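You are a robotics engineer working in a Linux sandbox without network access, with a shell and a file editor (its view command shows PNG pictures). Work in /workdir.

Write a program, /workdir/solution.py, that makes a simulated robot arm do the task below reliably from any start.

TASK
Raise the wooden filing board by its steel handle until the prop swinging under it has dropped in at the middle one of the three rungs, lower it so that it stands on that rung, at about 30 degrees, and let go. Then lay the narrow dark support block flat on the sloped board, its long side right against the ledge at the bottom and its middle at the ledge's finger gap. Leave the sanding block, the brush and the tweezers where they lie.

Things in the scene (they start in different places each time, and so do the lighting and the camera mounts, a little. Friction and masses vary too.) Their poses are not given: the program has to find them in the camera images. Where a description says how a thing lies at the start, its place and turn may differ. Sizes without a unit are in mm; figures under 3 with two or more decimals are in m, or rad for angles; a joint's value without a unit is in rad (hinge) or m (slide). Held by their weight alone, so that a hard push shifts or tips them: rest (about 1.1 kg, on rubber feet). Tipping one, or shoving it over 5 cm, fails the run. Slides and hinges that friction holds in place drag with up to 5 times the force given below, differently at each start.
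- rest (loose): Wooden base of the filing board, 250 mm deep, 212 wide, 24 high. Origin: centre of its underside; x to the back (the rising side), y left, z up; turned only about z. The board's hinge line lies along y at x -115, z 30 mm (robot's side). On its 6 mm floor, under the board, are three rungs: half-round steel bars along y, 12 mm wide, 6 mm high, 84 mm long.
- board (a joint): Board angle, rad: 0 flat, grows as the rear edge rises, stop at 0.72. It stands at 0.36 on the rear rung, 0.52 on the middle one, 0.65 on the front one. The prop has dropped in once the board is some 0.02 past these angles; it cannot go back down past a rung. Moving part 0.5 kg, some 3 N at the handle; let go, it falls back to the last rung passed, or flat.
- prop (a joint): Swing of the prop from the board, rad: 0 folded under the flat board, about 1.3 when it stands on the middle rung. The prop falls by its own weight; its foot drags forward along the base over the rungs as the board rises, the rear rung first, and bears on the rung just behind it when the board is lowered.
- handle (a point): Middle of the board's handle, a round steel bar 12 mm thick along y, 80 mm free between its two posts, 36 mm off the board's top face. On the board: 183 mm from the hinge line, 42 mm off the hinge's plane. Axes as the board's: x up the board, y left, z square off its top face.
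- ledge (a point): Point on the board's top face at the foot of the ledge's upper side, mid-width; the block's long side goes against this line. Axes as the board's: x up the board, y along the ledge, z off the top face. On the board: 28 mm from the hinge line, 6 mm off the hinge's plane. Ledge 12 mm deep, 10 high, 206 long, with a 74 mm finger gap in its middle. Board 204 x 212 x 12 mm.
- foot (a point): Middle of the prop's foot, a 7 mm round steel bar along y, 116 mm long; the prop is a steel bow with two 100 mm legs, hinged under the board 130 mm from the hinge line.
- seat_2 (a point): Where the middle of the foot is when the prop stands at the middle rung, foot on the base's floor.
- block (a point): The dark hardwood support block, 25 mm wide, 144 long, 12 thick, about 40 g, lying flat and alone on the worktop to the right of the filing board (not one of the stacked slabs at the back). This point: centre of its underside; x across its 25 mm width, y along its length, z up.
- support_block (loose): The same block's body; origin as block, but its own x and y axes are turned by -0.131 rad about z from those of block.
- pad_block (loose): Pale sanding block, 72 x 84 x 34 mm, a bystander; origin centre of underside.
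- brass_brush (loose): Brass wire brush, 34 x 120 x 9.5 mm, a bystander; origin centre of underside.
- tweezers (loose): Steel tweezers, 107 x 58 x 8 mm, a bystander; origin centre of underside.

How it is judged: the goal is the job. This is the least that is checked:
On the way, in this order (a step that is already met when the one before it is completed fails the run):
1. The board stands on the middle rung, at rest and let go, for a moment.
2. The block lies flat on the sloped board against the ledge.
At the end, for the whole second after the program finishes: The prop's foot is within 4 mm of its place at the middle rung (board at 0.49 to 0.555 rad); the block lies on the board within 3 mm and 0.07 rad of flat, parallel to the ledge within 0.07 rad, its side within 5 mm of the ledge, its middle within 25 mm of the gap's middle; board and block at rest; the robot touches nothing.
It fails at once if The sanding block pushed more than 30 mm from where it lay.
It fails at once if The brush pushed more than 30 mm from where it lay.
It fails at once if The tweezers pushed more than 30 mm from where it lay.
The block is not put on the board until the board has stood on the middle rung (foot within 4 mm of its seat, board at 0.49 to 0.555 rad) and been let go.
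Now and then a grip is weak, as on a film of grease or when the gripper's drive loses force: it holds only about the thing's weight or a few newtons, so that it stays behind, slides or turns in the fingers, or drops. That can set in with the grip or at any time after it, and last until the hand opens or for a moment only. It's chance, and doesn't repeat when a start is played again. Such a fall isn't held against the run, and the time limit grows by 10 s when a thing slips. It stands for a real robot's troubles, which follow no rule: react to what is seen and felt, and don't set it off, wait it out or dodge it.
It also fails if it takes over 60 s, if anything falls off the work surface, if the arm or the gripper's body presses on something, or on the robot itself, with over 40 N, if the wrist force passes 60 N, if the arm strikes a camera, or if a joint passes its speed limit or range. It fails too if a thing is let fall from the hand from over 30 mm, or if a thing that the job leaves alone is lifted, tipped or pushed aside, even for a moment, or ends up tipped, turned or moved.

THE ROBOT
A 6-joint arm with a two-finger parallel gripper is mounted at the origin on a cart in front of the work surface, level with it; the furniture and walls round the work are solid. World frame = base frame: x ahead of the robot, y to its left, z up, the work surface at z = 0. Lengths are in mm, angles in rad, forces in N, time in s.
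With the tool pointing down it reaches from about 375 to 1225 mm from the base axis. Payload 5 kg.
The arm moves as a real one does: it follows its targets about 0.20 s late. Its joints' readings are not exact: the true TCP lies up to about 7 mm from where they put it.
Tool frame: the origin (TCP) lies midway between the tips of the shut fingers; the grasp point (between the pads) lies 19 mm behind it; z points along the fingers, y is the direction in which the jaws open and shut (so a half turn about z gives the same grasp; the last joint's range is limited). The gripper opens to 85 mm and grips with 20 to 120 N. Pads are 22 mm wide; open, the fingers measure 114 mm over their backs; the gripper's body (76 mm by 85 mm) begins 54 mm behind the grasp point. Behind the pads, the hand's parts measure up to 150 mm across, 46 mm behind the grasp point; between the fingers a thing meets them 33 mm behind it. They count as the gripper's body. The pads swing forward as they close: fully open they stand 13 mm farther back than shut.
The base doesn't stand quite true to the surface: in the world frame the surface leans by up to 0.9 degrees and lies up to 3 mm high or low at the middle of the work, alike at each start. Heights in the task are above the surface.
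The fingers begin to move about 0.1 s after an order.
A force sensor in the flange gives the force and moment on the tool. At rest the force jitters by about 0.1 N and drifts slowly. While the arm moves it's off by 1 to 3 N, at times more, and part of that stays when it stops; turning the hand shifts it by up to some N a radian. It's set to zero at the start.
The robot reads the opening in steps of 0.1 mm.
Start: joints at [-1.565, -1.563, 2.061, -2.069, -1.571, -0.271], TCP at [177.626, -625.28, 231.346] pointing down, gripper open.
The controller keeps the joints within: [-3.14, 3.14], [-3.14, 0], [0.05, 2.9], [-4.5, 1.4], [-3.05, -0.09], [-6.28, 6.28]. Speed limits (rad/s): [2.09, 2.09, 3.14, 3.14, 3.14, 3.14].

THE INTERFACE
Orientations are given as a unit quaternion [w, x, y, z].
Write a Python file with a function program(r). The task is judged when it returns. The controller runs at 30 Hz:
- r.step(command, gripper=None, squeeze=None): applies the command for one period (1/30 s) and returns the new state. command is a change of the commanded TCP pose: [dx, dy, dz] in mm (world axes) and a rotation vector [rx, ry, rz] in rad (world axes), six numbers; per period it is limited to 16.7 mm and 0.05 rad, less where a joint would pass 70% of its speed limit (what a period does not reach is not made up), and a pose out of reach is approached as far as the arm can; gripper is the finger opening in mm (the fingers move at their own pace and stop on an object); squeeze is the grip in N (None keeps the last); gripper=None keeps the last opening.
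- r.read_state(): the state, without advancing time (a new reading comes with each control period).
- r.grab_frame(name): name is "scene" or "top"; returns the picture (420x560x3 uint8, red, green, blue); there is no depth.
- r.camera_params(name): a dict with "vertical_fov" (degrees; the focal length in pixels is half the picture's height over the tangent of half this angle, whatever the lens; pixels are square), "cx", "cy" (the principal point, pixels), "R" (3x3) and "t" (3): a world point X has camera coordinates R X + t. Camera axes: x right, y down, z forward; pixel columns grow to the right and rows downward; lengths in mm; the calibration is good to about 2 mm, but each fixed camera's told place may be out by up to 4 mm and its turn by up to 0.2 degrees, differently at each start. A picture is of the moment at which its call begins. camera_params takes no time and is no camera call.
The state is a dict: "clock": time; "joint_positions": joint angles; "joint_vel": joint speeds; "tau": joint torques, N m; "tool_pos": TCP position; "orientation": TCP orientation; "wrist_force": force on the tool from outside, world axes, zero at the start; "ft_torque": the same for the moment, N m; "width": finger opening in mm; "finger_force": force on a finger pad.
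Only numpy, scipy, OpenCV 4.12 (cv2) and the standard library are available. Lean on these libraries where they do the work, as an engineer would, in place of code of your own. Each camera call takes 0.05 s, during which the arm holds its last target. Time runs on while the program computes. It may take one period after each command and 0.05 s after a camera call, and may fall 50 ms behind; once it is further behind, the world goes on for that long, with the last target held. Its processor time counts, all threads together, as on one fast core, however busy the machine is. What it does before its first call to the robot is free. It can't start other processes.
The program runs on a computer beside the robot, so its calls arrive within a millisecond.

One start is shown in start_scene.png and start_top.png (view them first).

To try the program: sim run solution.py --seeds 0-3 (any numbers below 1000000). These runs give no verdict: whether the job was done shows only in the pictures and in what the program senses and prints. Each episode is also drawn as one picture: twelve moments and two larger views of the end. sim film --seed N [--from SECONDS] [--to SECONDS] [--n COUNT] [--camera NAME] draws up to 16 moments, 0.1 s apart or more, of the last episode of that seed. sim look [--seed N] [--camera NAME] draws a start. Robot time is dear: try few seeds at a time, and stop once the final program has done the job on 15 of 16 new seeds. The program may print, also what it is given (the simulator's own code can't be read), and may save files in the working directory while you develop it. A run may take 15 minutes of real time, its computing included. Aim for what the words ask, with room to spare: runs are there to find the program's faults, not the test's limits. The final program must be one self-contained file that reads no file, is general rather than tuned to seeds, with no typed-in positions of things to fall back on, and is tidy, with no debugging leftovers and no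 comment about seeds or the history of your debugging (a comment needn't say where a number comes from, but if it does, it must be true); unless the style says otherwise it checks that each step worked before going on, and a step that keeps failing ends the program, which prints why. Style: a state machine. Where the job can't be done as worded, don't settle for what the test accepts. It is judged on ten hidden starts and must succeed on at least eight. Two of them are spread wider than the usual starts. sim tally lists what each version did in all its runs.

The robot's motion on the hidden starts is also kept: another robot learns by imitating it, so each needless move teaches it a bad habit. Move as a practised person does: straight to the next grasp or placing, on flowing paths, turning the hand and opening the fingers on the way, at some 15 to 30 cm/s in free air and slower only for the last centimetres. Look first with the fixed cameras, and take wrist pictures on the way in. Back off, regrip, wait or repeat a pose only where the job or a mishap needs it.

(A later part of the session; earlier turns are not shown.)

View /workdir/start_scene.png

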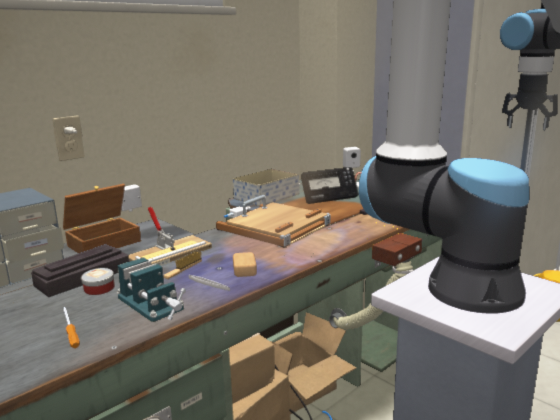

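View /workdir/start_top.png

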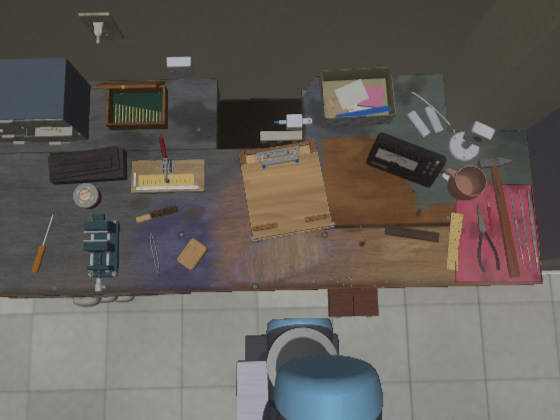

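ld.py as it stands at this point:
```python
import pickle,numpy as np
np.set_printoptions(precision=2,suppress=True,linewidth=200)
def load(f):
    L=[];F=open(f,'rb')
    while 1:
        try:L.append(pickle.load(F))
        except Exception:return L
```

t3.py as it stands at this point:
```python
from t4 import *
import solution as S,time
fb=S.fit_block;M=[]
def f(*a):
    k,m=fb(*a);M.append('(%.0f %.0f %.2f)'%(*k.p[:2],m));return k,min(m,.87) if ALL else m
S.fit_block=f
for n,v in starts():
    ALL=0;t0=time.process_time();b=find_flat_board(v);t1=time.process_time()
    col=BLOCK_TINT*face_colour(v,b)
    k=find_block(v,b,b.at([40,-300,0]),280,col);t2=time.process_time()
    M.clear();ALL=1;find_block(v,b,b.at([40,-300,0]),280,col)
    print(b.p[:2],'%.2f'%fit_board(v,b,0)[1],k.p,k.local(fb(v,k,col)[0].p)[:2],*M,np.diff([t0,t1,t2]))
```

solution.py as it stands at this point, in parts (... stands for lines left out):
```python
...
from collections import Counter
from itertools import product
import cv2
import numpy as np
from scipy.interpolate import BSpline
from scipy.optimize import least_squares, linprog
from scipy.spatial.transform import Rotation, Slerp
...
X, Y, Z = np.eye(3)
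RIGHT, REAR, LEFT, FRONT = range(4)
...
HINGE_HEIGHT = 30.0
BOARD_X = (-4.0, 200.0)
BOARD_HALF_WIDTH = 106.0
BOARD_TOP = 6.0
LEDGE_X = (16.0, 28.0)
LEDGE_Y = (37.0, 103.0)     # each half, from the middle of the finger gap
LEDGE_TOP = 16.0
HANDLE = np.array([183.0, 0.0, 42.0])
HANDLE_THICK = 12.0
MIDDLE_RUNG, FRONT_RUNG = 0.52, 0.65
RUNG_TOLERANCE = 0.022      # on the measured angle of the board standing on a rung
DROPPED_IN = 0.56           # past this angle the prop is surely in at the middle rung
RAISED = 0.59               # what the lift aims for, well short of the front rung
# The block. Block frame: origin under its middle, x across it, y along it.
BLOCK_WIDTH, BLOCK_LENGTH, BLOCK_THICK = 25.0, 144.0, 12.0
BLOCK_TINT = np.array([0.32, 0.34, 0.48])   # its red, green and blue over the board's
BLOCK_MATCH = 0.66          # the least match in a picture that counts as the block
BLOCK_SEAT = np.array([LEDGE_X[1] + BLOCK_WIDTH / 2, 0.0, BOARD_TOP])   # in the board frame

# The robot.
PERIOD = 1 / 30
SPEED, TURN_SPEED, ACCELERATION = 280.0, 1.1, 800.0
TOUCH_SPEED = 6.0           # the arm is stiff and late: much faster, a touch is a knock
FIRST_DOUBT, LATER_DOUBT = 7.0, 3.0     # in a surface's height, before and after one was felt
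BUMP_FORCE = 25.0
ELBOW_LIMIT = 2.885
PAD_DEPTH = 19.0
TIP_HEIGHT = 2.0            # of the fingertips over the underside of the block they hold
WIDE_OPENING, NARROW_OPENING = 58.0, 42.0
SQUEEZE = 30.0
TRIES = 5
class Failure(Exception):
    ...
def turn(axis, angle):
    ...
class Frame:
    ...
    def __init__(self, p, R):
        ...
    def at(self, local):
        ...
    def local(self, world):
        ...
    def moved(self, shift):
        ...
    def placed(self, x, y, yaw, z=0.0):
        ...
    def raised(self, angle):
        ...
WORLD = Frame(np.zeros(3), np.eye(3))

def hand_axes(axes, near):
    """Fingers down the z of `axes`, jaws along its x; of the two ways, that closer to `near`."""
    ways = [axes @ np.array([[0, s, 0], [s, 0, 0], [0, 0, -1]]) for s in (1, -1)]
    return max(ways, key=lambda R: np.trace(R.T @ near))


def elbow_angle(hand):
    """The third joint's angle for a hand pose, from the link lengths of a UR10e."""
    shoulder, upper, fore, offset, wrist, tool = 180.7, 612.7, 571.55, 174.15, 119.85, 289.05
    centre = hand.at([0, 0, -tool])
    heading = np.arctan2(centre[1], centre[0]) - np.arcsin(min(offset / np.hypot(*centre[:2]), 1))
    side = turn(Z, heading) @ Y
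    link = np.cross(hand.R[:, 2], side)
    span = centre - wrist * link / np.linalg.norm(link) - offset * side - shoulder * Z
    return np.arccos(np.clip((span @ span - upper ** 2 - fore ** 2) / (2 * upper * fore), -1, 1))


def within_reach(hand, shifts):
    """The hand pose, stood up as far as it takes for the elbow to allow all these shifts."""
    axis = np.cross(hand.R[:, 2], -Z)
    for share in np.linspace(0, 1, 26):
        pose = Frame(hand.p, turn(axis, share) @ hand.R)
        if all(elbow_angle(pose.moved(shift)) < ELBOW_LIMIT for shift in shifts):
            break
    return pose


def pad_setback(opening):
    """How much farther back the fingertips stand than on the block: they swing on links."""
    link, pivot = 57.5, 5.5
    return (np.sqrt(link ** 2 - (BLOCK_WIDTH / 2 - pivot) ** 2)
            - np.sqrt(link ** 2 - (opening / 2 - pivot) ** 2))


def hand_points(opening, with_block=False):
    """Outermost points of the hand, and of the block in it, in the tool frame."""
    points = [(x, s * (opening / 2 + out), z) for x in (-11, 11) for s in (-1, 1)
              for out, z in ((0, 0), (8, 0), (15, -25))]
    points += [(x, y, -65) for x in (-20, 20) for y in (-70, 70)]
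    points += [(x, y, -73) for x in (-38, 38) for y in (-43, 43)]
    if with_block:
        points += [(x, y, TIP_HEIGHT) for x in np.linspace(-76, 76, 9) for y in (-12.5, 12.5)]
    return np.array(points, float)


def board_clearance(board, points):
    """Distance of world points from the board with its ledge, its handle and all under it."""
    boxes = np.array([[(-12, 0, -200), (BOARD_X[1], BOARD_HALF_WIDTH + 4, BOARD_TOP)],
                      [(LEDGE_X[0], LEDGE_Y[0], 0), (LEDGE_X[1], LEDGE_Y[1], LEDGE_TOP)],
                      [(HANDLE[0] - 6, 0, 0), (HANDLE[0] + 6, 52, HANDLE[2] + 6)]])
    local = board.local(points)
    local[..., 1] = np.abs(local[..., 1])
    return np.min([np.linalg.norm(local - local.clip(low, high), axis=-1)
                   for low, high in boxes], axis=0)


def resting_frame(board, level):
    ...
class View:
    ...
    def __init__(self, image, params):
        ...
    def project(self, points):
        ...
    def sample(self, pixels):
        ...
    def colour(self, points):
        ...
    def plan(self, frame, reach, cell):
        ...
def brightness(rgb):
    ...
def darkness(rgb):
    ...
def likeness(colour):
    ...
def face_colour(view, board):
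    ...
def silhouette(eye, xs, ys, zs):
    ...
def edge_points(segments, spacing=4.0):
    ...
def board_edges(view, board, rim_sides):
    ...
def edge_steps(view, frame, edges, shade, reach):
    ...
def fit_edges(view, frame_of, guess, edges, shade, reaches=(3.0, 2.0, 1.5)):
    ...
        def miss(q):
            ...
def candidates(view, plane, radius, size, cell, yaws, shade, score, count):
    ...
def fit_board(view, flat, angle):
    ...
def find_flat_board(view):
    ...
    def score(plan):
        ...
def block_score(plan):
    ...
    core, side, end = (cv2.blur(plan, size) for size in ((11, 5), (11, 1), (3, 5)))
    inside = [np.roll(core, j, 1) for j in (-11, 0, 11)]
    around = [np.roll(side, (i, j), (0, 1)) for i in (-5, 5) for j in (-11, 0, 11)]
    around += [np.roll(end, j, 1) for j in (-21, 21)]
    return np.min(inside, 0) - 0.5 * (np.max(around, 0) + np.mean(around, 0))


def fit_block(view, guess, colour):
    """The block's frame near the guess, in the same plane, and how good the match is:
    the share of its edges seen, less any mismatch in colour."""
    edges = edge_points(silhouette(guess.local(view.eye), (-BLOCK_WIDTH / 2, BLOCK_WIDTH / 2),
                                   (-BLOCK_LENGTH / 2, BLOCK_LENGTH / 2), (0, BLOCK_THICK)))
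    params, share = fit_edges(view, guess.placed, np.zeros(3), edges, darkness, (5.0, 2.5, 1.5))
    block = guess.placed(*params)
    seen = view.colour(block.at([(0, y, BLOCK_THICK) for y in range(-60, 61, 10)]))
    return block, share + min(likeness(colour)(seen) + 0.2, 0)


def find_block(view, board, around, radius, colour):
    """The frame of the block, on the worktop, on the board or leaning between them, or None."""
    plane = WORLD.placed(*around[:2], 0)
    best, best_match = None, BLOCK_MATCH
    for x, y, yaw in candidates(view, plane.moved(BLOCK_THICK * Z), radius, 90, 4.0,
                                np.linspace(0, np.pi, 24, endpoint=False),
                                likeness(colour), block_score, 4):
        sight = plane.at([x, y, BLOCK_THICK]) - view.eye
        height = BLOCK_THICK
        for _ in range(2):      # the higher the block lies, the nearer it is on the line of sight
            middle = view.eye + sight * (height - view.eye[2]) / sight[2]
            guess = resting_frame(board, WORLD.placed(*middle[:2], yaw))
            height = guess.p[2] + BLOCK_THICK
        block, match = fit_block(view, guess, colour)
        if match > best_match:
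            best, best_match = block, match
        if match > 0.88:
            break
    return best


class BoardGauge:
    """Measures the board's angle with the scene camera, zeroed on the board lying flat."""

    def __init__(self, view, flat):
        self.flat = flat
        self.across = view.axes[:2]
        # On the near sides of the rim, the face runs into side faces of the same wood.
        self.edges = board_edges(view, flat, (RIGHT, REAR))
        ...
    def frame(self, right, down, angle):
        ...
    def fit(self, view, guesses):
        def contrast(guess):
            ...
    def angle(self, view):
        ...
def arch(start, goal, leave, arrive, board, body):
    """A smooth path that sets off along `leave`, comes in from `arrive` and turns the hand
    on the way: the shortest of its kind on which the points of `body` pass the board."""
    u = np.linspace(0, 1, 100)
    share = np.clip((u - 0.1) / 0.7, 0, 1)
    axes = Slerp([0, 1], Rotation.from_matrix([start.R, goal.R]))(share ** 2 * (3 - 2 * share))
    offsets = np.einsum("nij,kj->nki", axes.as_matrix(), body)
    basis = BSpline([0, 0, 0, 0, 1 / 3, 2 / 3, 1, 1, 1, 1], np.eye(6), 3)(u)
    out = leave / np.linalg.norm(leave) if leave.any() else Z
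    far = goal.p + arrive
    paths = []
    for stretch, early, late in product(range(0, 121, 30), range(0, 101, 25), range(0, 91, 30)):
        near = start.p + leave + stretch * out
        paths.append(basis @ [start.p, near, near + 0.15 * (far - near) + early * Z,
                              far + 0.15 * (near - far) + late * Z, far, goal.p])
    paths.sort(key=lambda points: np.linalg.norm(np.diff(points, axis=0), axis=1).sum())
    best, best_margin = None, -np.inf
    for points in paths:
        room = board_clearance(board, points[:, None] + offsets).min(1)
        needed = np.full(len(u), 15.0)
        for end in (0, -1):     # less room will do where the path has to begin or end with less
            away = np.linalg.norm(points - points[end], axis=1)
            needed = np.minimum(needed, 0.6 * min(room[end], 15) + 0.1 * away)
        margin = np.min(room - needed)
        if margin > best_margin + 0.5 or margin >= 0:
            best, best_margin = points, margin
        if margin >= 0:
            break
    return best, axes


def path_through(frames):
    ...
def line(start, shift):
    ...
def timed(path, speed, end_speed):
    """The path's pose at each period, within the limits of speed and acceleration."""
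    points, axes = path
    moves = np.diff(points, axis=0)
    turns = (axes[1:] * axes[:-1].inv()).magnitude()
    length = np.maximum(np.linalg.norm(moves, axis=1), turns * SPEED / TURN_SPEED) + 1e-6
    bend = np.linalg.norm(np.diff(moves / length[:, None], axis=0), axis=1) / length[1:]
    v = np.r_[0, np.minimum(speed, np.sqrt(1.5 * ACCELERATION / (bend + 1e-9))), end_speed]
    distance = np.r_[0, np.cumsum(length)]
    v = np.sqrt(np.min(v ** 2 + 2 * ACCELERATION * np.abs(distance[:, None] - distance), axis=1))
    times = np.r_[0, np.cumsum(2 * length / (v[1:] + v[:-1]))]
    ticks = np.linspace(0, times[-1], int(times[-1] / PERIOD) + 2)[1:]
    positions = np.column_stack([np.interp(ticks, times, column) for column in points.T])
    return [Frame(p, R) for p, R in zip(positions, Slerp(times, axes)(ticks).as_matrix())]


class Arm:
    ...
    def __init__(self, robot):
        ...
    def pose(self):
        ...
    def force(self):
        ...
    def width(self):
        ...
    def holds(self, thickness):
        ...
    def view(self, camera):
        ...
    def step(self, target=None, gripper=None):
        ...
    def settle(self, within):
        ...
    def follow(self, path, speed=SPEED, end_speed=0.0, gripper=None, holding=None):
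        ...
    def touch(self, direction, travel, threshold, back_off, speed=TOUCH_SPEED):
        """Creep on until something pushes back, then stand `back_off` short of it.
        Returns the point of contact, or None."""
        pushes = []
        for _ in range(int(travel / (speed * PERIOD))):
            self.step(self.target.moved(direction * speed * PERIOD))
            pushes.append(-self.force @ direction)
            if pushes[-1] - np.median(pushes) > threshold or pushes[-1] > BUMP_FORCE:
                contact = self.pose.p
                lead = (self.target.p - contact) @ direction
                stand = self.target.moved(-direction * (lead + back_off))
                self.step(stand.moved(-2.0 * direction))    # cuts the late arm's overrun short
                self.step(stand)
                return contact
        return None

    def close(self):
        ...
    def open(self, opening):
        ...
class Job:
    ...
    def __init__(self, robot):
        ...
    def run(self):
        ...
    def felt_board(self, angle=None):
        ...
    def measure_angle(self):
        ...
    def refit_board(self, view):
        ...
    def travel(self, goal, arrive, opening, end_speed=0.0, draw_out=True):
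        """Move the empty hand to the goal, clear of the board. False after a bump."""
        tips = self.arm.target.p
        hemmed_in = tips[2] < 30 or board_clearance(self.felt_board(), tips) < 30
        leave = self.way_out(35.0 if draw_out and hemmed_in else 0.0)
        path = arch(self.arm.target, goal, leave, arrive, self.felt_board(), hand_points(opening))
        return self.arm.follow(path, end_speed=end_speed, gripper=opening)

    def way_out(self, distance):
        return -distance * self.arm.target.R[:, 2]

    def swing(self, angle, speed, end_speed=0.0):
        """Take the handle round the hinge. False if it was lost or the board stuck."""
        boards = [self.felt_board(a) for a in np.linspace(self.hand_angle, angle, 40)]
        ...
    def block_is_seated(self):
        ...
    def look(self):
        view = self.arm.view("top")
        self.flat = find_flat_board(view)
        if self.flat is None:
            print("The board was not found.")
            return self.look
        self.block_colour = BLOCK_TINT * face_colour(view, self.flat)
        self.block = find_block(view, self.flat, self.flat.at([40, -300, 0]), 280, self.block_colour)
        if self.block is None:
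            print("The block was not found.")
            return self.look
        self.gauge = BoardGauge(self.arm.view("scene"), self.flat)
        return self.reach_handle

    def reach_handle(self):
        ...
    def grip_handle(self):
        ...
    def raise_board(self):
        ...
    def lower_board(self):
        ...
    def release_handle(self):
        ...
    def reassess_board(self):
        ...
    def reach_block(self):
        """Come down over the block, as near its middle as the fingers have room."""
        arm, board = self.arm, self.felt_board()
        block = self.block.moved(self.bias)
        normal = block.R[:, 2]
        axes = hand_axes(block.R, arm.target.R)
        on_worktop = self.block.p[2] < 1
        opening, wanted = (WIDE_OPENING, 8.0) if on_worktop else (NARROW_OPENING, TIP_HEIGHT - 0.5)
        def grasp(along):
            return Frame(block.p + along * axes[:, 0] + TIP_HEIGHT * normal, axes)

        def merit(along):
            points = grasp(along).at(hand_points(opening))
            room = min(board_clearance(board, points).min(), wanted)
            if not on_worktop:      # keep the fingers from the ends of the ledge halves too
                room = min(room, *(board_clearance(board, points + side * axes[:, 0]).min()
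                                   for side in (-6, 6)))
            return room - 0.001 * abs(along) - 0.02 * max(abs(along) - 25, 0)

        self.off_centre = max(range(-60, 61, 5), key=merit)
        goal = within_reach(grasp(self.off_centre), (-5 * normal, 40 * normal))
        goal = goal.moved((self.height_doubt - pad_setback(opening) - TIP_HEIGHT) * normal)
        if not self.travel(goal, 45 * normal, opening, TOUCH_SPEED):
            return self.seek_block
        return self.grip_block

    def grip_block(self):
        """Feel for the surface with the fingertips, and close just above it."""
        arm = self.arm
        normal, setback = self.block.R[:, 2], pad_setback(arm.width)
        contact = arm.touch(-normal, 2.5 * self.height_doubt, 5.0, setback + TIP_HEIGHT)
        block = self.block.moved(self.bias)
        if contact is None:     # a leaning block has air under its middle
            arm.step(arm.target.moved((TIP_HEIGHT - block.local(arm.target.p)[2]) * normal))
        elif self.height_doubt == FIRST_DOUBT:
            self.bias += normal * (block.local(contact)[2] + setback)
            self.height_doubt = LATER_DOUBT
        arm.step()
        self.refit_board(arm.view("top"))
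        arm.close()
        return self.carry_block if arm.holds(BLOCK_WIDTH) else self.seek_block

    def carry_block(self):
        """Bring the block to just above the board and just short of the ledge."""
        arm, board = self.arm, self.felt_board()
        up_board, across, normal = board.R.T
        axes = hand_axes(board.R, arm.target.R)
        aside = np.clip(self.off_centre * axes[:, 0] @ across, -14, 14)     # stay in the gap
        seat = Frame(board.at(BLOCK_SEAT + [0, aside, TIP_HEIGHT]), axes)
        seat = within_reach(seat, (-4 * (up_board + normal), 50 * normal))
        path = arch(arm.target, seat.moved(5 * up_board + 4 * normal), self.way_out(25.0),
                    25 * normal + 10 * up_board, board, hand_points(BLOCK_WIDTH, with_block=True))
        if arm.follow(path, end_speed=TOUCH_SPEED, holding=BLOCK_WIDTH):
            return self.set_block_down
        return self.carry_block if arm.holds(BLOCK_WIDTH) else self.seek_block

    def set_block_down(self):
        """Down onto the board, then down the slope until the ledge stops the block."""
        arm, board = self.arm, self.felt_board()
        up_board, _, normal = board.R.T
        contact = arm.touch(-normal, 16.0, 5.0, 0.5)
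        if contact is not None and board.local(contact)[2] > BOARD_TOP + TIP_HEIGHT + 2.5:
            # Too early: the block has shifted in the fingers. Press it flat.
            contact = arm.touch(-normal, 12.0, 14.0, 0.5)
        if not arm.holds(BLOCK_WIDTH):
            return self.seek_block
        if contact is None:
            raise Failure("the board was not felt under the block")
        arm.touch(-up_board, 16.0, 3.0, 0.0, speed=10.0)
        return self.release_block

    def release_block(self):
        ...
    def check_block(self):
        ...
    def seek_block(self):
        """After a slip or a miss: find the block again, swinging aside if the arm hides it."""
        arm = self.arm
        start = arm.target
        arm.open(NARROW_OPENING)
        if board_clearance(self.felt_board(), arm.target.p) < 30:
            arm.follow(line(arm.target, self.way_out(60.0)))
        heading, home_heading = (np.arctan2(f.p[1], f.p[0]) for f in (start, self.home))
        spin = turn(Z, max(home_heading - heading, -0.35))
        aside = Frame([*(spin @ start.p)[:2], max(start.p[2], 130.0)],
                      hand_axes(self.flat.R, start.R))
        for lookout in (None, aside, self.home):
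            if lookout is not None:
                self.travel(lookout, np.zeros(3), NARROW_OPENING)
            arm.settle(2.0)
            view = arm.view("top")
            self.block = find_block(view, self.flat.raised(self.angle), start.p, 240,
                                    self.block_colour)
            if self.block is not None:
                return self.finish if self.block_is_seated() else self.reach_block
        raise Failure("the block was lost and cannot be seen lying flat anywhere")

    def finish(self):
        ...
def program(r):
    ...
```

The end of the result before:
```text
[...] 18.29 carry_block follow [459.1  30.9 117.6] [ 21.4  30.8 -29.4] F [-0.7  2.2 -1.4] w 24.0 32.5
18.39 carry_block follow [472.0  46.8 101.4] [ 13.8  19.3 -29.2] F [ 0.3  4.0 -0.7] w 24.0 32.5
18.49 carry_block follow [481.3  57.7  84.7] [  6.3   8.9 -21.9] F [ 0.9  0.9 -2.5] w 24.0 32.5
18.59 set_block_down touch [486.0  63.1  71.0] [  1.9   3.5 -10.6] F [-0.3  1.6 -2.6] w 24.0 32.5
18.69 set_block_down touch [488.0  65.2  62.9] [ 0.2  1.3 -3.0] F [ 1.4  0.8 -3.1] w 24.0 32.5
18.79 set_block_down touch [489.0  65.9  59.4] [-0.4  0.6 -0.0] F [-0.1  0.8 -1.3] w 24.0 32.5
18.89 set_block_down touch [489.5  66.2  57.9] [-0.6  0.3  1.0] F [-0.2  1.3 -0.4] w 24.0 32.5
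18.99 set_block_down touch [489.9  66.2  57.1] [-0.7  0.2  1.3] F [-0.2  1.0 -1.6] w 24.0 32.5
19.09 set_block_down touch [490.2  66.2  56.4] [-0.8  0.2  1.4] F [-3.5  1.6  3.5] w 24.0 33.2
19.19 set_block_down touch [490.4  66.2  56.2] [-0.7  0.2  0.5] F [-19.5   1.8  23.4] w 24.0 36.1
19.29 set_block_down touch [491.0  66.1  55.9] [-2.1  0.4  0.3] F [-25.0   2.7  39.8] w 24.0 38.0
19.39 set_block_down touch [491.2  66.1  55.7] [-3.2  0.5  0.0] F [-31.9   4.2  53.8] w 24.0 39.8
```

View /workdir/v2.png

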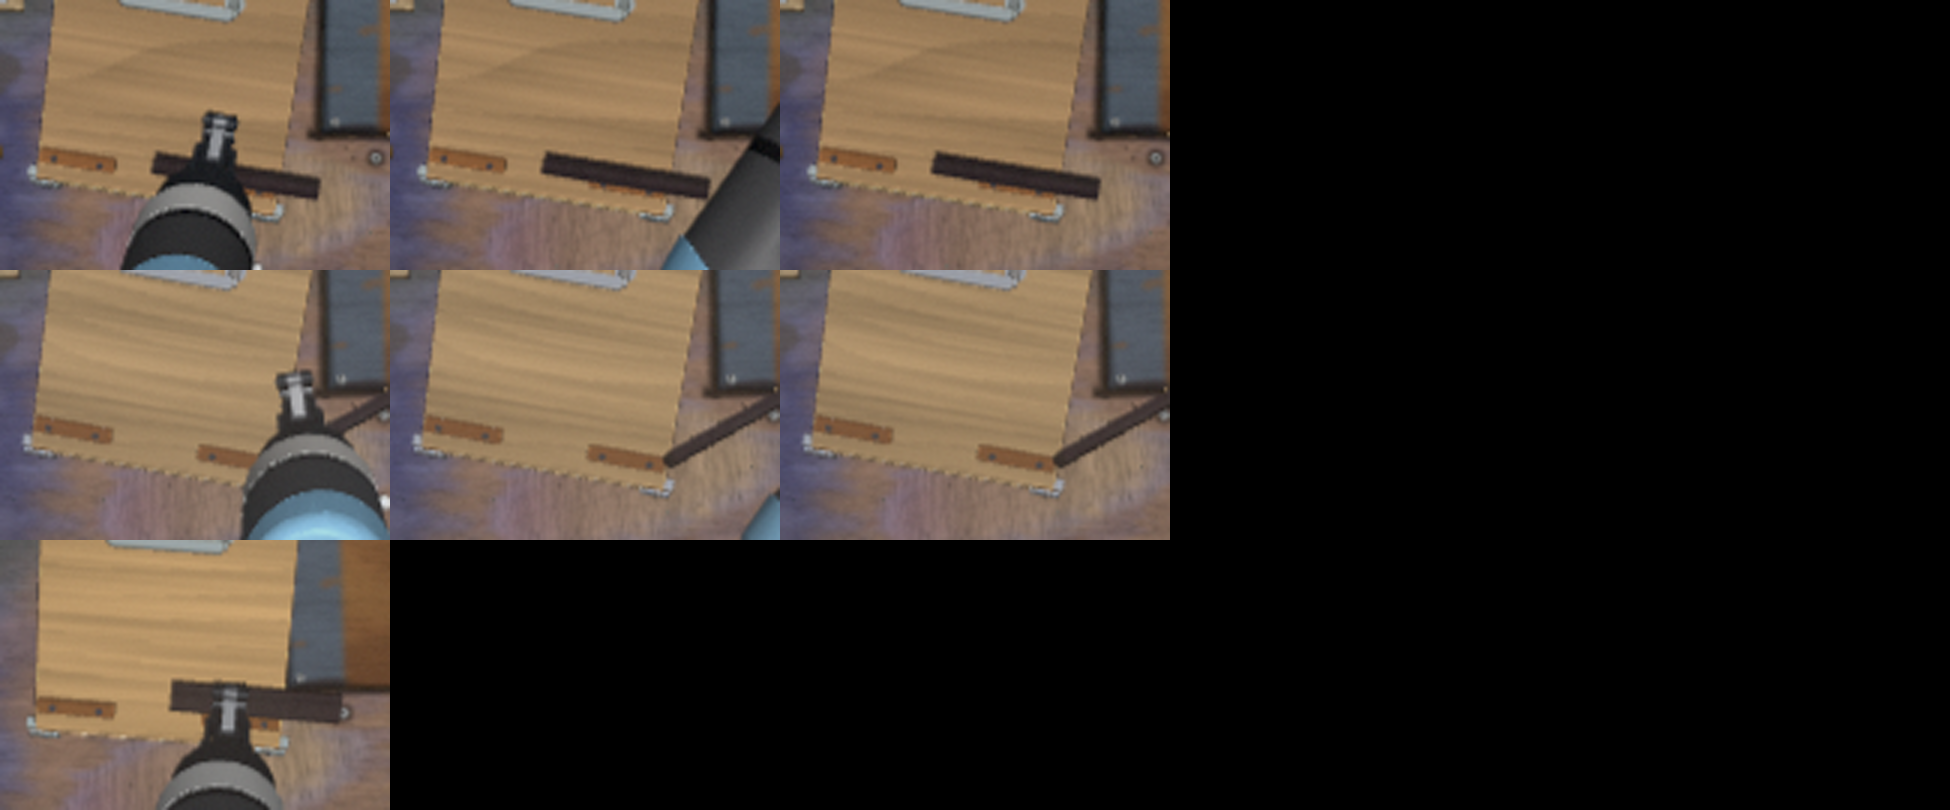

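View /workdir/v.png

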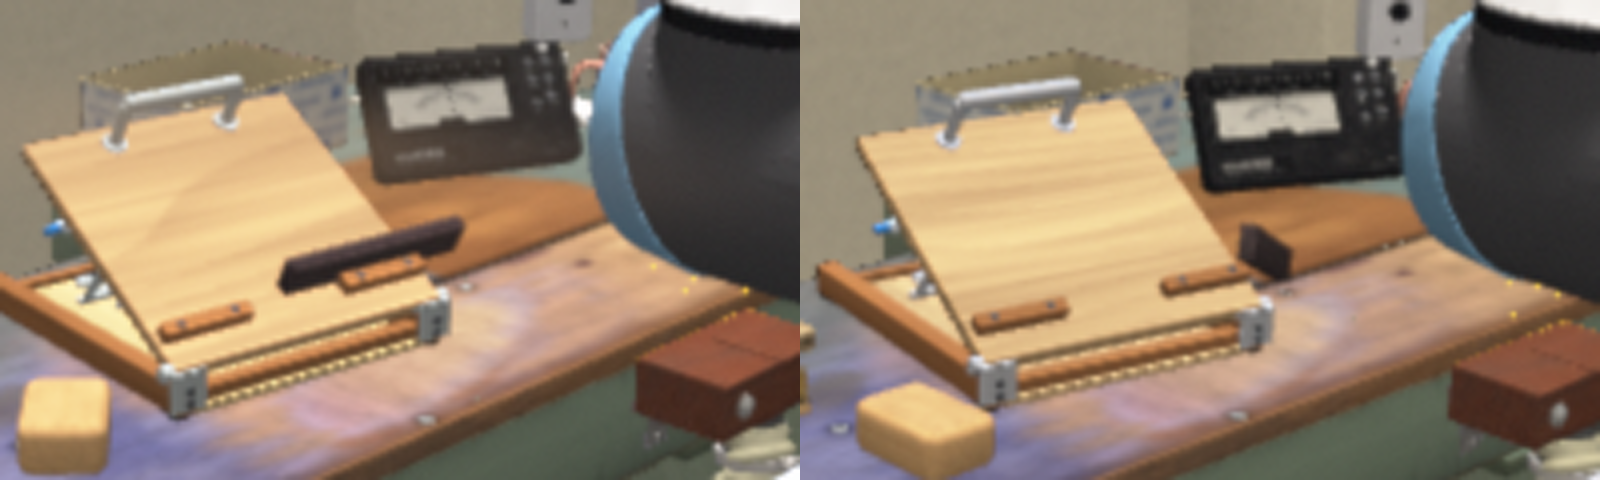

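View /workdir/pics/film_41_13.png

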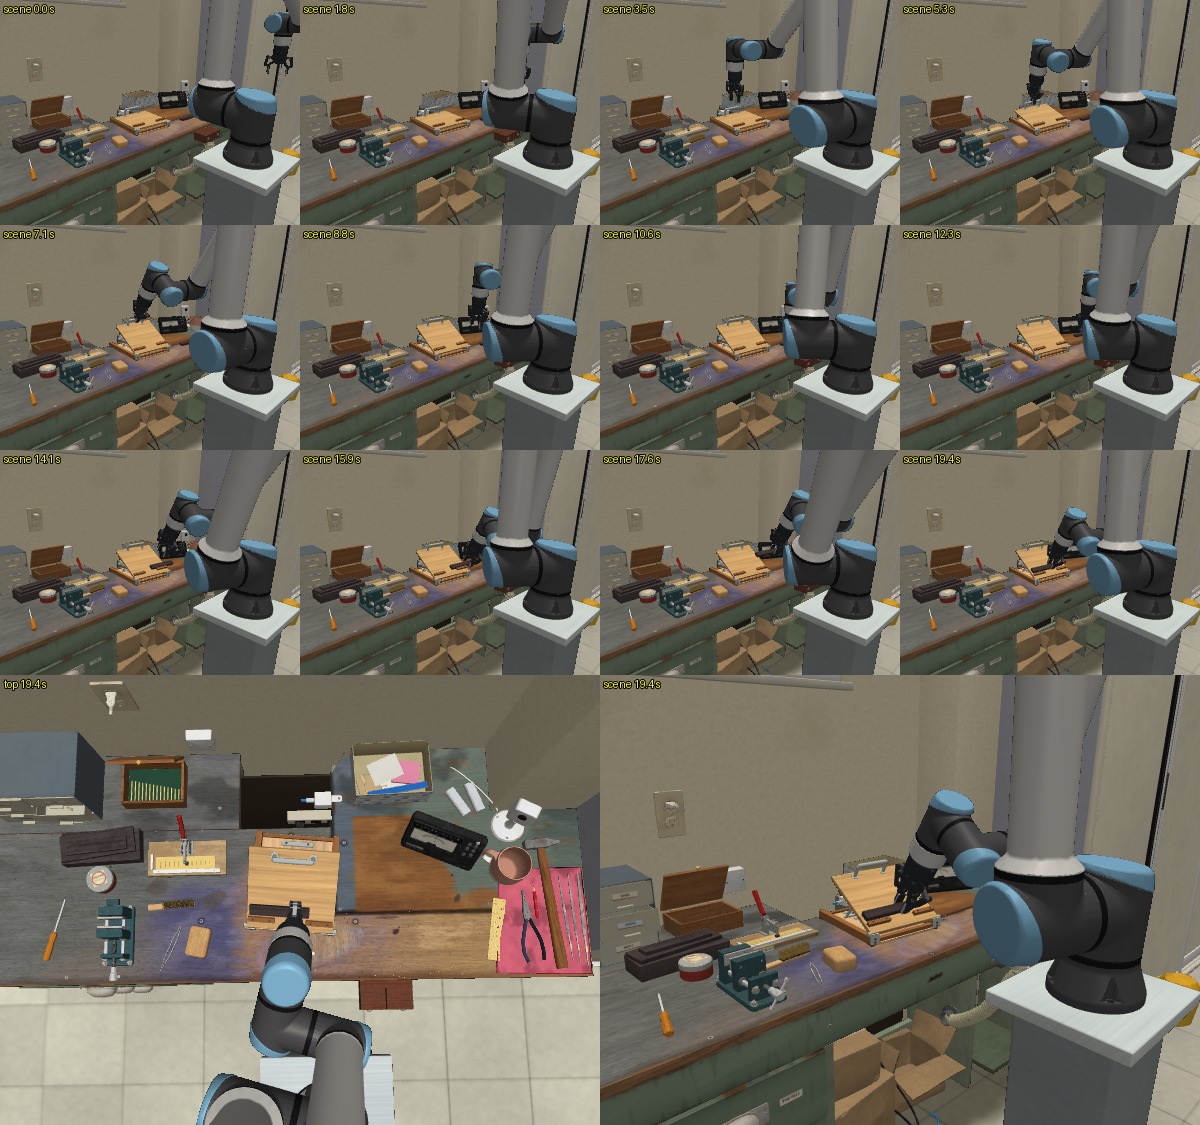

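```bash
cd /workdir; python3 - <<'E'
s=open('solution.py').read()
def R(a,b):
    global s
    assert s.count(a)==1,a
    s=s.replace(a,b)
def B(a,b,new):
    global s
    i=s.index(a);j=s.index(b,i);s=s[:i]+new+s[j:]
B("def elbow_angle(","def within_reach",'''def main_joints(tips, pointing):
    """Base, shoulder and elbow angles for TCP positions and finger directions (rows),
    from the link lengths of a UR10e."""
    shoulder, upper, fore, offset, wrist, tool = 180.7, 612.7, 571.55, 174.15, 119.85, 289.05
    centre = tips - tool * pointing
    x, y, _ = centre.T
    base = np.arctan2(y, x) - np.arcsin(np.minimum(offset / np.hypot(x, y), 1))
    side = np.column_stack([-np.sin(base), np.cos(base), np.zeros_like(base)])
    link = np.cross(pointing, side)
    link /= np.linalg.norm(link, axis=1, keepdims=True)
    span = centre - wrist * link - offset * side - shoulder * Z
    elbow = np.arccos((((span ** 2).sum(1) - upper ** 2 - fore ** 2) / (2 * upper * fore)).clip(-1, 1))
    lift = (np.arctan2(span[:, 2], np.cross(span, side)[:, 2])
            + np.arctan2(fore * np.sin(elbow), upper + fore * np.cos(elbow)))
    return np.column_stack([base, -lift, elbow])


''')
R("        if all(elbow_angle(pose.moved(shift)) < ELBOW_LIMIT for shift in shifts):","        if main_joints(pose.p + shifts, pose.R[:, 2])[:, 2].max() < ELBOW_LIMIT:")
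R("(-5 * normal, 40 * normal))","np.outer([-5, 40], normal))")
R("    length = np.maximum(np.linalg.norm(moves, axis=1), turns * SPEED / TURN_SPEED) + 1e-6\n","""    joints = np.abs(np.diff(main_joints(points, axes.apply(Z)), axis=0)).max(1)
    length = np.maximum(np.linalg.norm(moves, axis=1),
                        np.maximum(turns, joints) * SPEED / TURN_SPEED) + 1e-6
""")
R("280.0, 1.1, 800.0","280.0, 1.05, 800.0")
R("        margin = np.min(room - needed)\n","""        elbow = main_joints(points, axes.apply(Z))[:, 2].max()
        margin = min(np.min(room - needed), 500 * (ELBOW_LIMIT + 0.01 - elbow))
""")
R('''the shortest of its kind on which the points of `body` pass the board."""''','''the shortest of its kind that the elbow allows and on which the points of
    `body` pass the board."""''')
R("lead = (self.target.p - contact) @ direction","lead = max((self.target.p - contact) @ direction, speed * LAG)")
R("PERIOD = 1 / 30\n","PERIOD, LAG = 1 / 30, 0.19\n")
B("def hand_points(","def board_clearance",'''def hand_points(opening):
    """Outermost points of the hand, in the tool frame."""
    points = [(x, s * (opening / 2 + out), z) for x in (-11, 11) for s in (-1, 1)
              for out, z in ((0, 0), (8, 0), (15, -25))]
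    points += product((-20, 20), (-70, 70), [-65])
    points += product((-38, 38), (-43, 43), [-73])
    return np.array(points, float)


''')
# block sections
R("def fit_block(view, guess, colour):","def fit_block(view, guess, colour, width=BLOCK_WIDTH, height=BLOCK_THICK):")
R("""(-BLOCK_WIDTH / 2, BLOCK_WIDTH / 2),
                                   (-BLOCK_LENGTH / 2, BLOCK_LENGTH / 2), (0, BLOCK_THICK)))""","""(-width / 2, width / 2),
                                   (-BLOCK_LENGTH / 2, BLOCK_LENGTH / 2), (0, height)))""")
R("[(0, y, BLOCK_THICK) for y in range(-60, 61, 10)]","[(0, y, height) for y in range(-60, 61, 10)]")
B("def find_block(","class BoardGauge",'''def find_block(view, board, around, radius, colour):
    """The frame of the block, on the worktop, on the board or leaning between them, and
    whether it stands on its narrow side. The frame is None if the block is not seen."""
    plane = WORLD.placed(*around[:2], 0)
    spots = candidates(view, plane.moved(BLOCK_THICK * Z), radius, 90, 4.0,
                       np.linspace(0, np.pi, 24, endpoint=False), likeness(colour), block_score, 4)
    best, best_match = (None, False), BLOCK_MATCH
    for (x, y, yaw), on_edge in product(spots, (False, True)):
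        width, height = (BLOCK_THICK, BLOCK_WIDTH) if on_edge else (BLOCK_WIDTH, BLOCK_THICK)
        sight = plane.at([x, y, BLOCK_THICK]) - view.eye
        guess = plane
        for _ in range(2):      # the higher the block lies, the nearer it is on the line of sight
            middle = view.eye + sight * (guess.p[2] + height / 2 - view.eye[2]) / sight[2]
            under = middle - guess.R[:, 2] * height / 2
            guess = resting_frame(board, WORLD.placed(*under[:2], yaw))
        block, match = fit_block(view, guess, colour, width, height)
        if match > best_match:
            best, best_match = (block, on_edge), match
        if match > 0.88:
            break
    return best


''')
R("        self.block = find_block(view, self.flat, self.flat.at([40, -300, 0]), 280, self.block_colour)","        self.block, _ = find_block(view, self.flat, self.flat.at([40, -300, 0]), 280,\n                                   self.block_colour)")
B("            self.block = find_block(view, self.flat.raised","        raise Failure(\"the block was lost",'''            self.block, on_edge = find_block(view, self.flat.raised(self.angle), start.p, 240,
                                             self.block_colour)
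            if self.block is not None:
                return self.finish if self.block_is_seated() and not on_edge else self.reach_block
''')
R("cannot be seen lying flat anywhere","cannot be seen anywhere")
R("""        return self.carry_block if arm.holds(BLOCK_WIDTH) else self.seek_block

    def carry_block""","""        if arm.holds(BLOCK_THICK):
            return self.topple_block
        return self.carry_block if arm.holds(BLOCK_WIDTH) else self.seek_block

    def topple_block(self):
        \"\"\"A block that fell onto its narrow side: lean it on the board and let it tip flat.\"\"\"
        arm, board = self.arm, self.felt_board()
        normal = board.R[:, 2]
        spot = board.at([90, self.hand_aside(), BOARD_TOP + TIP_HEIGHT + 5])
        goal = Frame(spot, hand_axes(board.raised(0.25).R, arm.target.R))
        if self.carry(within_reach(goal, np.outer([-8, 50], normal)), BLOCK_THICK):
            arm.touch(-normal, 12.0, 5.0, 3.0)
        return self.seek_block

    def carry_block""")
B("        up_board, across, normal = board.R.T\n        axes","            return self.set_block_down",'''        up_board, _, normal = board.R.T
        aside = np.clip(self.hand_aside(), -14, 14)     # the lower finger stays in the gap
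        seat = Frame(board.at(BLOCK_SEAT + [0, aside, TIP_HEIGHT]), hand_axes(board.R, arm.target.R))
        seat = within_reach(seat, np.array([-4 * (up_board + normal), 50 * normal]))
        if self.carry(seat.moved(5 * up_board + 4 * normal), BLOCK_WIDTH):
''')
R("    def way_out(self",'''    def carry(self, goal, width):
        """Bring the block to the goal over the board. False after a bump or a slip."""
        board = self.felt_board()
        block = product(np.linspace(-76, 76, 9) - self.off_centre, (-width / 2, width / 2), [TIP_HEIGHT])
        path = arch(self.arm.target, goal, self.way_out(25.0), board.R @ [10, 0, 25], board,
                    np.vstack([hand_points(width), *block]))
        return self.arm.follow(path, end_speed=TOUCH_SPEED, holding=width)

    def hand_aside(self):
        """Where across the board the hand must be for the block it holds to be in the middle."""
        axes = self.felt_board().R
        return self.off_centre * hand_axes(axes, self.arm.target.R)[:, 0] @ axes[:, 1]

    def way_out(self''')
open('solution.py','w').write(s)
E
cat > t10.py <<'E'
from solution import *
from ld import *
import solution as S,glob
L=[s for s in load('logs/669_5324.pkl') if 'im' not in s]
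print(np.abs(main_joints(np.array([s['tool_pos'] for s in L]),Rotation.from_quat([s['orientation'] for s in L],scalar_first=True).apply(Z))-[s['joint_positions'][:3] for s in L]).max(0))
fb=S.fit_block;M=[]
def f(*a):
    k,m=fb(*a);M.append('%.2f'%m);return k,m
S.fit_block=f
for n in sorted(glob.glob('logs/*')):
    L=load(n);I=[s for s in L if 'im' in s];v=View(I[0]['im'],I[0]['p'])
    b=find_flat_board(v);col=BLOCK_TINT*face_colour(v,b);b=b.placed(2,0,0)
    for i,s in enumerate(L):
        if 'im' in s and s['tag']=='seek_block':
            p=[x for x in L[:i] if 'im' not in x and x['tag']!='seek_block'][-1]['tool_pos']
            M.clear();k,e=find_block(View(s['im'],s['p']),b.raised(.52),p,240,col)
            print(n,'%.1f'%s['clock'],None if k is None else (b.raised(.52).local(k.p),k.p[2].round(1),k.R[:,2],e),*M)
E
python3 t10.py; sed -i 's/fb(v,k,col)/fb(v,k,col)/; s/k=find_block(v,b,b.at(\[40,-300,0\]),280,col);t2/k,e=find_block(v,b,b.at([40,-300,0]),280,col);assert not e;t2/' t3.py; python3 t3.py | cut -c1-170
```

```text
[0. 0. 0.]
logs/281_5455.pkl 13.8 (array([ 32.61, -67.64,   6.  ]), np.float64(51.4), array([-0.49,  0.06,  0.87]), True) 0.54 0.81 0.16 0.21 0.01 0.58 -0.06 0.50
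logs/281_5455.pkl 15.1 (array([ 33.1 , -67.44,   6.  ]), np.float64(51.7), array([-0.49,  0.06,  0.87]), True) 0.39 0.94
logs/281_5455.pkl 17.9 (array([ 33.1 , -67.66,   6.  ]), np.float64(51.7), array([-0.49,  0.06,  0.87]), True) 0.42 0.97
logs/324_5306.pkl 16.3 (array([ 45.4 , -16.76,   6.  ]), np.float64(57.8), array([-0.49,  0.05,  0.87]), False) 0.88
logs/424_5573.pkl 15.1 None 0.49 0.54 0.34 0.47 0.25 0.47 0.29 0.38
logs/424_5573.pkl 16.5 (array([ 39.3 , -14.52,   6.  ]), np.float64(54.7), array([-0.49,  0.09,  0.87]), False) 0.83 0.67 0.44 0.41 0.35 0.26 0.32 0.36
logs/424_5573.pkl 19.5 (array([ 39.31, -14.6 ,   6.  ]), np.float64(54.7), array([-0.49,  0.09,  0.87]), False) 0.88 0.63 0.44 0.20 0.36 0.30 0.39 0.46
logs/430_5399.pkl 13.0 (array([  78.37, -212.76,  -79.44]), np.float64(0.0), array([0., 0., 1.]), False) 0.49 0.49 0.79 0.33 -0.09 0.22 0.03 0.25
logs/510_5563.pkl 14.6 None -0.03 0.49 0.22 0.19 -0.28 0.47 0.18 0.34
logs/510_5563.pkl 15.9 (array([ -24.09, -188.22,  -20.78]), np.float64(0.0), array([0., 0., 1.]), False) 0.80 0.26 -0.02 0.50 0.09 0.34 0.10 0.09
logs/568_5465.pkl 13.0 None 0.12 0.09 0.35 0.35 0.53 0.48 0.62 0.36
logs/568_5465.pkl 14.3 (array([   3.63, -173.89,  -36.65]), np.float64(0.0), array([0., 0., 1.]), False) 0.89
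logs/568_5465.pkl 17.7 None 0.31 0.51 0.20 0.39 0.04 0.24 0.37 0.27
logs/568_5465.pkl 19.0 (array([   7.71, -175.16,  -38.98]), np.float64(0.0), array([0., 0., 1.]), False) 0.89
logs/586_5599.pkl 18.7 None 0.02 0.19 0.15 0.21 0.01 0.28 0.51 0.65
logs/586_5599.pkl 20.7 (array([  30.09, -222.04,  -51.8 ]), np.float64(0.0), array([0., 0., 1.]), False) 0.96
logs/586_5599.pkl 24.5 None 0.25 0.46 -0.00 0.27 0.23 0.35 0.25 0.25
logs/586_5599.pkl 26.6 (array([  28.14, -219.54,  -50.68]), np.float64(0.0), array([0., 0., 1.]), False) 0.96
logs/597_5433.pkl 14.9 None 0.39 0.54 -0.27 0.31 -0.09 0.44 0.02 0.21
logs/597_5433.pkl 16.1 None 0.06 0.03 -0.10 0.23 0.46 0.56 0.06 0.20
logs/597_5433.pkl 18.8 None 0.06 0.00 -0.05 0.51 0.07 0.21 0.23 -0.24
logs/669_5324.pkl 14.4 (array([ 40.93, -82.18,   6.  ]), np.float64(55.5), array([-0.49,  0.05,  0.87]), False) 0.78 0.38 0.11 0.21 0.09 0.43 0.09 0.34
[430.9   99.21] 0.96 [ 447.83 -113.48    0.  ] [ 0. -0.] (448 -113 1.00) (453 -111 0.53) (345 33 0.30) (342 32 0.25) (274 -141 0.27) (268 -139 0.25) (343 -288 0.04) (337 
[434.5   63.76] 0.99 [ 479.32 -264.21    0.  ] [0.   0.01] (479 -264 0.97) (479 -266 0.47) (269 -137 0.23) (264 -134 0.22) (340 -294 0.04) (333 -292 0.36) (653 -12 0.28) 
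[447.19 117.53] 0.94 [ 450.59 -203.09    0.  ] [ 0. -0.] (451 -203 1.00) (455 -200 0.51) (345 4 0.18) (339 5 0.48) (344 -272 0.16) (343 -266 0.08) (274 -141 0.17) (268 -1
[455.12 -26.07] 0.99 [ 402.13 -216.75    0.  ] [-0.   -0.04] (402 -217 1.00) (407 -215 0.53) (342 -289 0.24) (338 -287 0.08) (446 -489 -0.39) (445 -490 -0.08) (423 -582 0
[433.3   63.69] 0.89 [ 451.12 -169.46    0.  ] [-0.  0.] (451 -169 0.97) (450 -167 0.32) (340 29 0.18) (334 26 0.48) (269 -137 0.23) (263 -134 0.19) (338 -292 -0.02) (335
[458.04  21.88] 0.98 [ 405.03 -297.61    0.  ] [-0.   -0.01] (405 -298 1.00) (401 -299 0.50) (271 -141 0.22) (265 -138 0.24) (343 -40 -0.01) (338 -39 0.25) (441 -484 -0.5
[418.69  37.58] 0.94 [ 403.05 -274.77    0.  ] [-0. -0.] (403 -275 1.00) (408 -271 0.50) (271 -144 0.25) (266 -141 0.22) (343 -353 -0.05) (336 -362 0.05) (342 -40 0.14) (
[433.56  95.65] 0.92 [ 506.17 -319.67    0.  ] [-0.   -0.01] (506 -320 0.97) (506 -320 0.47) (341 31 0.15) (336 31 0.42) (271 -148 0.27) (266 -139 0.32) (539 -30 -0.14) (
[480.59  27.08] 0.97 [ 462.85 -161.73    0.  ] [0.01 0.  ] (463 -162 0.99) (461 -156 0.53) (344 -298 0.09) (339 -298 0.03) (500 -347 0.02) (496 -343 0.29) (427 -500 -0.39
[477.48  32.88] 0.97 [ 505.76 -297.07    0.  ] [-0.03 -0.01] (506 -297 0.89) (503 -296 0.17) (341 -275 0.12) (335 -273 0.33) (427 -488 -0.48) (436 -489 -0.16) (798 -211 0
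[444.28  67.51] 0.97 [ 526.58 -238.59    0.  ] [ 0.   -0.02] (527 -239 0.93) (529 -240 0.50) (342 20 0.10) (337 20 0.23) (272 -140 0.21) (266 -138 0.16) (342 -284 -0.08) 
[436.58 116.29] 0.95 [ 466.68 -205.14    0.  ] [-0.01  0.1 ] (467 -205 0.96) (463 -201 0.52) (342 34 0.13) (336 45 0.35) (271 -138 0.14) (265 -136 0.13) (563 -30 0.02) (5
[463.15  83.4 ] 0.97 [ 466.86 -215.5     0.  ] [-0.   -0.03] (467 -216 0.96) (471 -214 0.53) (278 -141 0.25) (272 -139 0.28) (350 34 0.16) (343 24 0.38) (349 -281 0.01) (
[433.41 120.98] 0.96 [ 430.89 -224.81    0.  ] [0. 0.] (431 -225 0.99) (432 -227 0.33) (336 40 0.36) (333 43 0.38) (659 -308 0.03) (674 -312 -0.49) (335 -278 0.30) (329 -
[426.27  71.63] 0.92 [ 517.04 -148.39    0.  ] [-0.   -0.01] (517 -148 0.95) (518 -152 0.49) (560 -22 0.05) (573 -19 0.24) (650 -12 0.61) (649 -9 0.39) (496 -343 -0.06) (
[459.22  71.51] 0.94 [ 424.32 -256.66    0.  ] [ 0.   -0.01] (424 -257 1.00) (429 -254 0.50) (338 10 0.02) (333 10 0.42) (268 -146 0.14) (261 -143 0.12) (337 -296 -0.04) 
[423.13  41.98] 0.96 [ 502.09 -317.1     0.  ] [0.03 0.02] (502 -317 0.86) (497 -317 0.31) (268 -140 0.25) (262 -137 0.25) (339 -302 -0.02) (332 -302 0.14) (424 -483 -0.5
[432.62 121.25] 0.94 [ 487.12 -187.47    0.  ] [0. 0.] (487 -187 0.91) (487 -185 0.22) (342 18 0.03) (336 19 0.25) (272 -140 0.11) (265 -138 0.11) (564 -27 0.01) (554 -29
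[450.53  98.91] 0.91 [ 399.54 -290.52    0.  ] [-0. -0.] (400 -291 1.00) (405 -287 0.53) (341 36 0.17) (335 27 0.22) (272 -137 0.12) (266 -134 0.12) (497 -346 -0.01) (496
[427.11 114.02] 0.87 [ 420.75 -136.85    0.  ] [-0. -0.] (421 -137 1.00) (425 -138 0.53) (338 -9 0.15) (338 19 0.29) (274 -137 0.22) (267 -134 0.22) (343 -285 0.10) (337 
[436.58 116.29] 0.95 [ 466.68 -205.14    0.  ] [-0.01  0.1 ] (467 -205 0.96) (463 -201 0.52) (342 34 0.13) (336 45 0.35) (271 -138 0.14) (265 -136 0.13) (563 -30 0.02) (5
[418.69  37.58] 0.94 [ 403.05 -274.77    0.  ] [-0. -0.] (403 -275 1.00) (408 -271 0.50) (271 -144 0.25) (266 -141 0.22) (343 -353 -0.05) (336 -362 0.05) (342 -40 0.14) (
[433.56  95.65] 0.92 [ 506.17 -319.67    0.  ] [-0.   -0.01] (506 -320 0.97) (506 -320 0.47) (341 31 0.15) (336 31 0.42) (271 -148 0.27) (266 -139 0.32) (539 -30 -0.14) (
[433.41 120.98] 0.96 [ 430.89 -224.81    0.  ] [0. 0.] (431 -225 0.99) (432 -227 0.33) (336 40 0.36) (333 43 0.38) (659 -308 0.03) (674 -312 -0.49) (335 -278 0.30) (329 -
[444.28  67.51] 0.97 [ 526.58 -238.59    0.  ] [ 0.   -0.02] (527 -239 0.93) (529 -240 0.50) (342 20 0.10) (337 20 0.23) (272 -140 0.21) (266 -138 0.16) (342 -284 -0.08) 
[426.27  71.63] 0.92 [ 517.04 -148.39    0.  ] [-0.   -0.01] (517 -148 0.95) (518 -152 0.49) (560 -22 0.05) (573 -19 0.24) (650 -12 0.61) (649 -9 0.39) (496 -343 -0.06) (
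[434.5   63.76] 0.99 [ 479.32 -264.21    0.  ] [0.   0.01] (479 -264 0.97) (479 -266 0.47) (269 -137 0.23) (264 -134 0.22) (340 -294 0.04) (333 -292 0.36) (653 -12 0.28) 
[477.48  32.88] 0.97 [ 505.76 -297.07    0.  ] [-0.03 -0.01] (506 -297 0.89) (503 -296 0.17) (341 -275 0.12) (335 -273 0.33) (427 -488 -0.48) (436 -489 -0.16) (798 -211 0
[459.22  71.51] 0.94 [ 424.32 -256.66    0.  ] [ 0.   -0.01] (424 -257 1.00) (429 -254 0.50) (338 10 0.02) (333 10 0.42) (268 -146 0.14) (261 -143 0.12) (337 -296 -0.04) 
[458.04  21.88] 0.98 [ 405.03 -297.61    0.  ] [-0.   -0.01] (405 -298 1.00) (401 -299 0.50) (271 -141 0.22) (265 -138 0.24) (343 -40 -0.01) (338 -39 0.25) (441 -484 -0.5
[455.12 -26.07] 0.99 [ 402.13 -216.75    0.  ] [-0.   -0.04] (402 -217 1.00) (407 -215 0.53) (342 -289 0.24) (338 -287 0.08) (446 -489 -0.39) (445 -490 -0.08) (423 -582 0
[427.11 114.02] 0.87 [ 420.75 -136.85    0.  ] [-0. -0.] (421 -137 1.00) (425 -138 0.53) (338 -9 0.15) (338 19 0.29) (274 -137 0.22) (267 -134 0.22) (343 -285 0.10) (337 
[480.59  27.08] 0.97 [ 462.85 -161.73    0.  ] [0.01 0.  ] (463 -162 0.99) (461 -156 0.53) (344 -298 0.09) (339 -298 0.03) (500 -347 0.02) (496 -343 0.29) (427 -500 -0.39
[433.3   63.69] 0.89 [ 451.12 -169.46    0.  ] [-0.  0.] (451 -169 0.97) (450 -167 0.32) (340 29 0.18) (334 26 0.48) (269 -137 0.23) (263 -134 0.19) (338 -292 -0.02) (335
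[430.9   99.21] 0.96 [ 447.83 -113.48    0.  ] [ 0. -0.] (448 -113 1.00) (453 -111 0.53) (345 33 0.30) (342 32 0.25) (274 -141 0.27) (268 -139 0.25) (343 -288 0.04) (337 
[432.62 121.25] 0.94 [ 487.12 -187.47    0.  ] [0. 0.] (487 -187 0.91) (487 -185 0.22) (342 18 0.03) (336 19 0.25) (272 -140 0.11) (265 -138 0.11) (564 -27 0.01) (554 -29
[463.15  83.4 ] 0.97 [ 466.86 -215.5     0.  ] [-0.   -0.03] (467 -216 0.96) (471 -214 0.53) (278 -141 0.25) (272 -139 0.28) (350 34 0.16) (343 24 0.38) (349 -281 0.01) (
```

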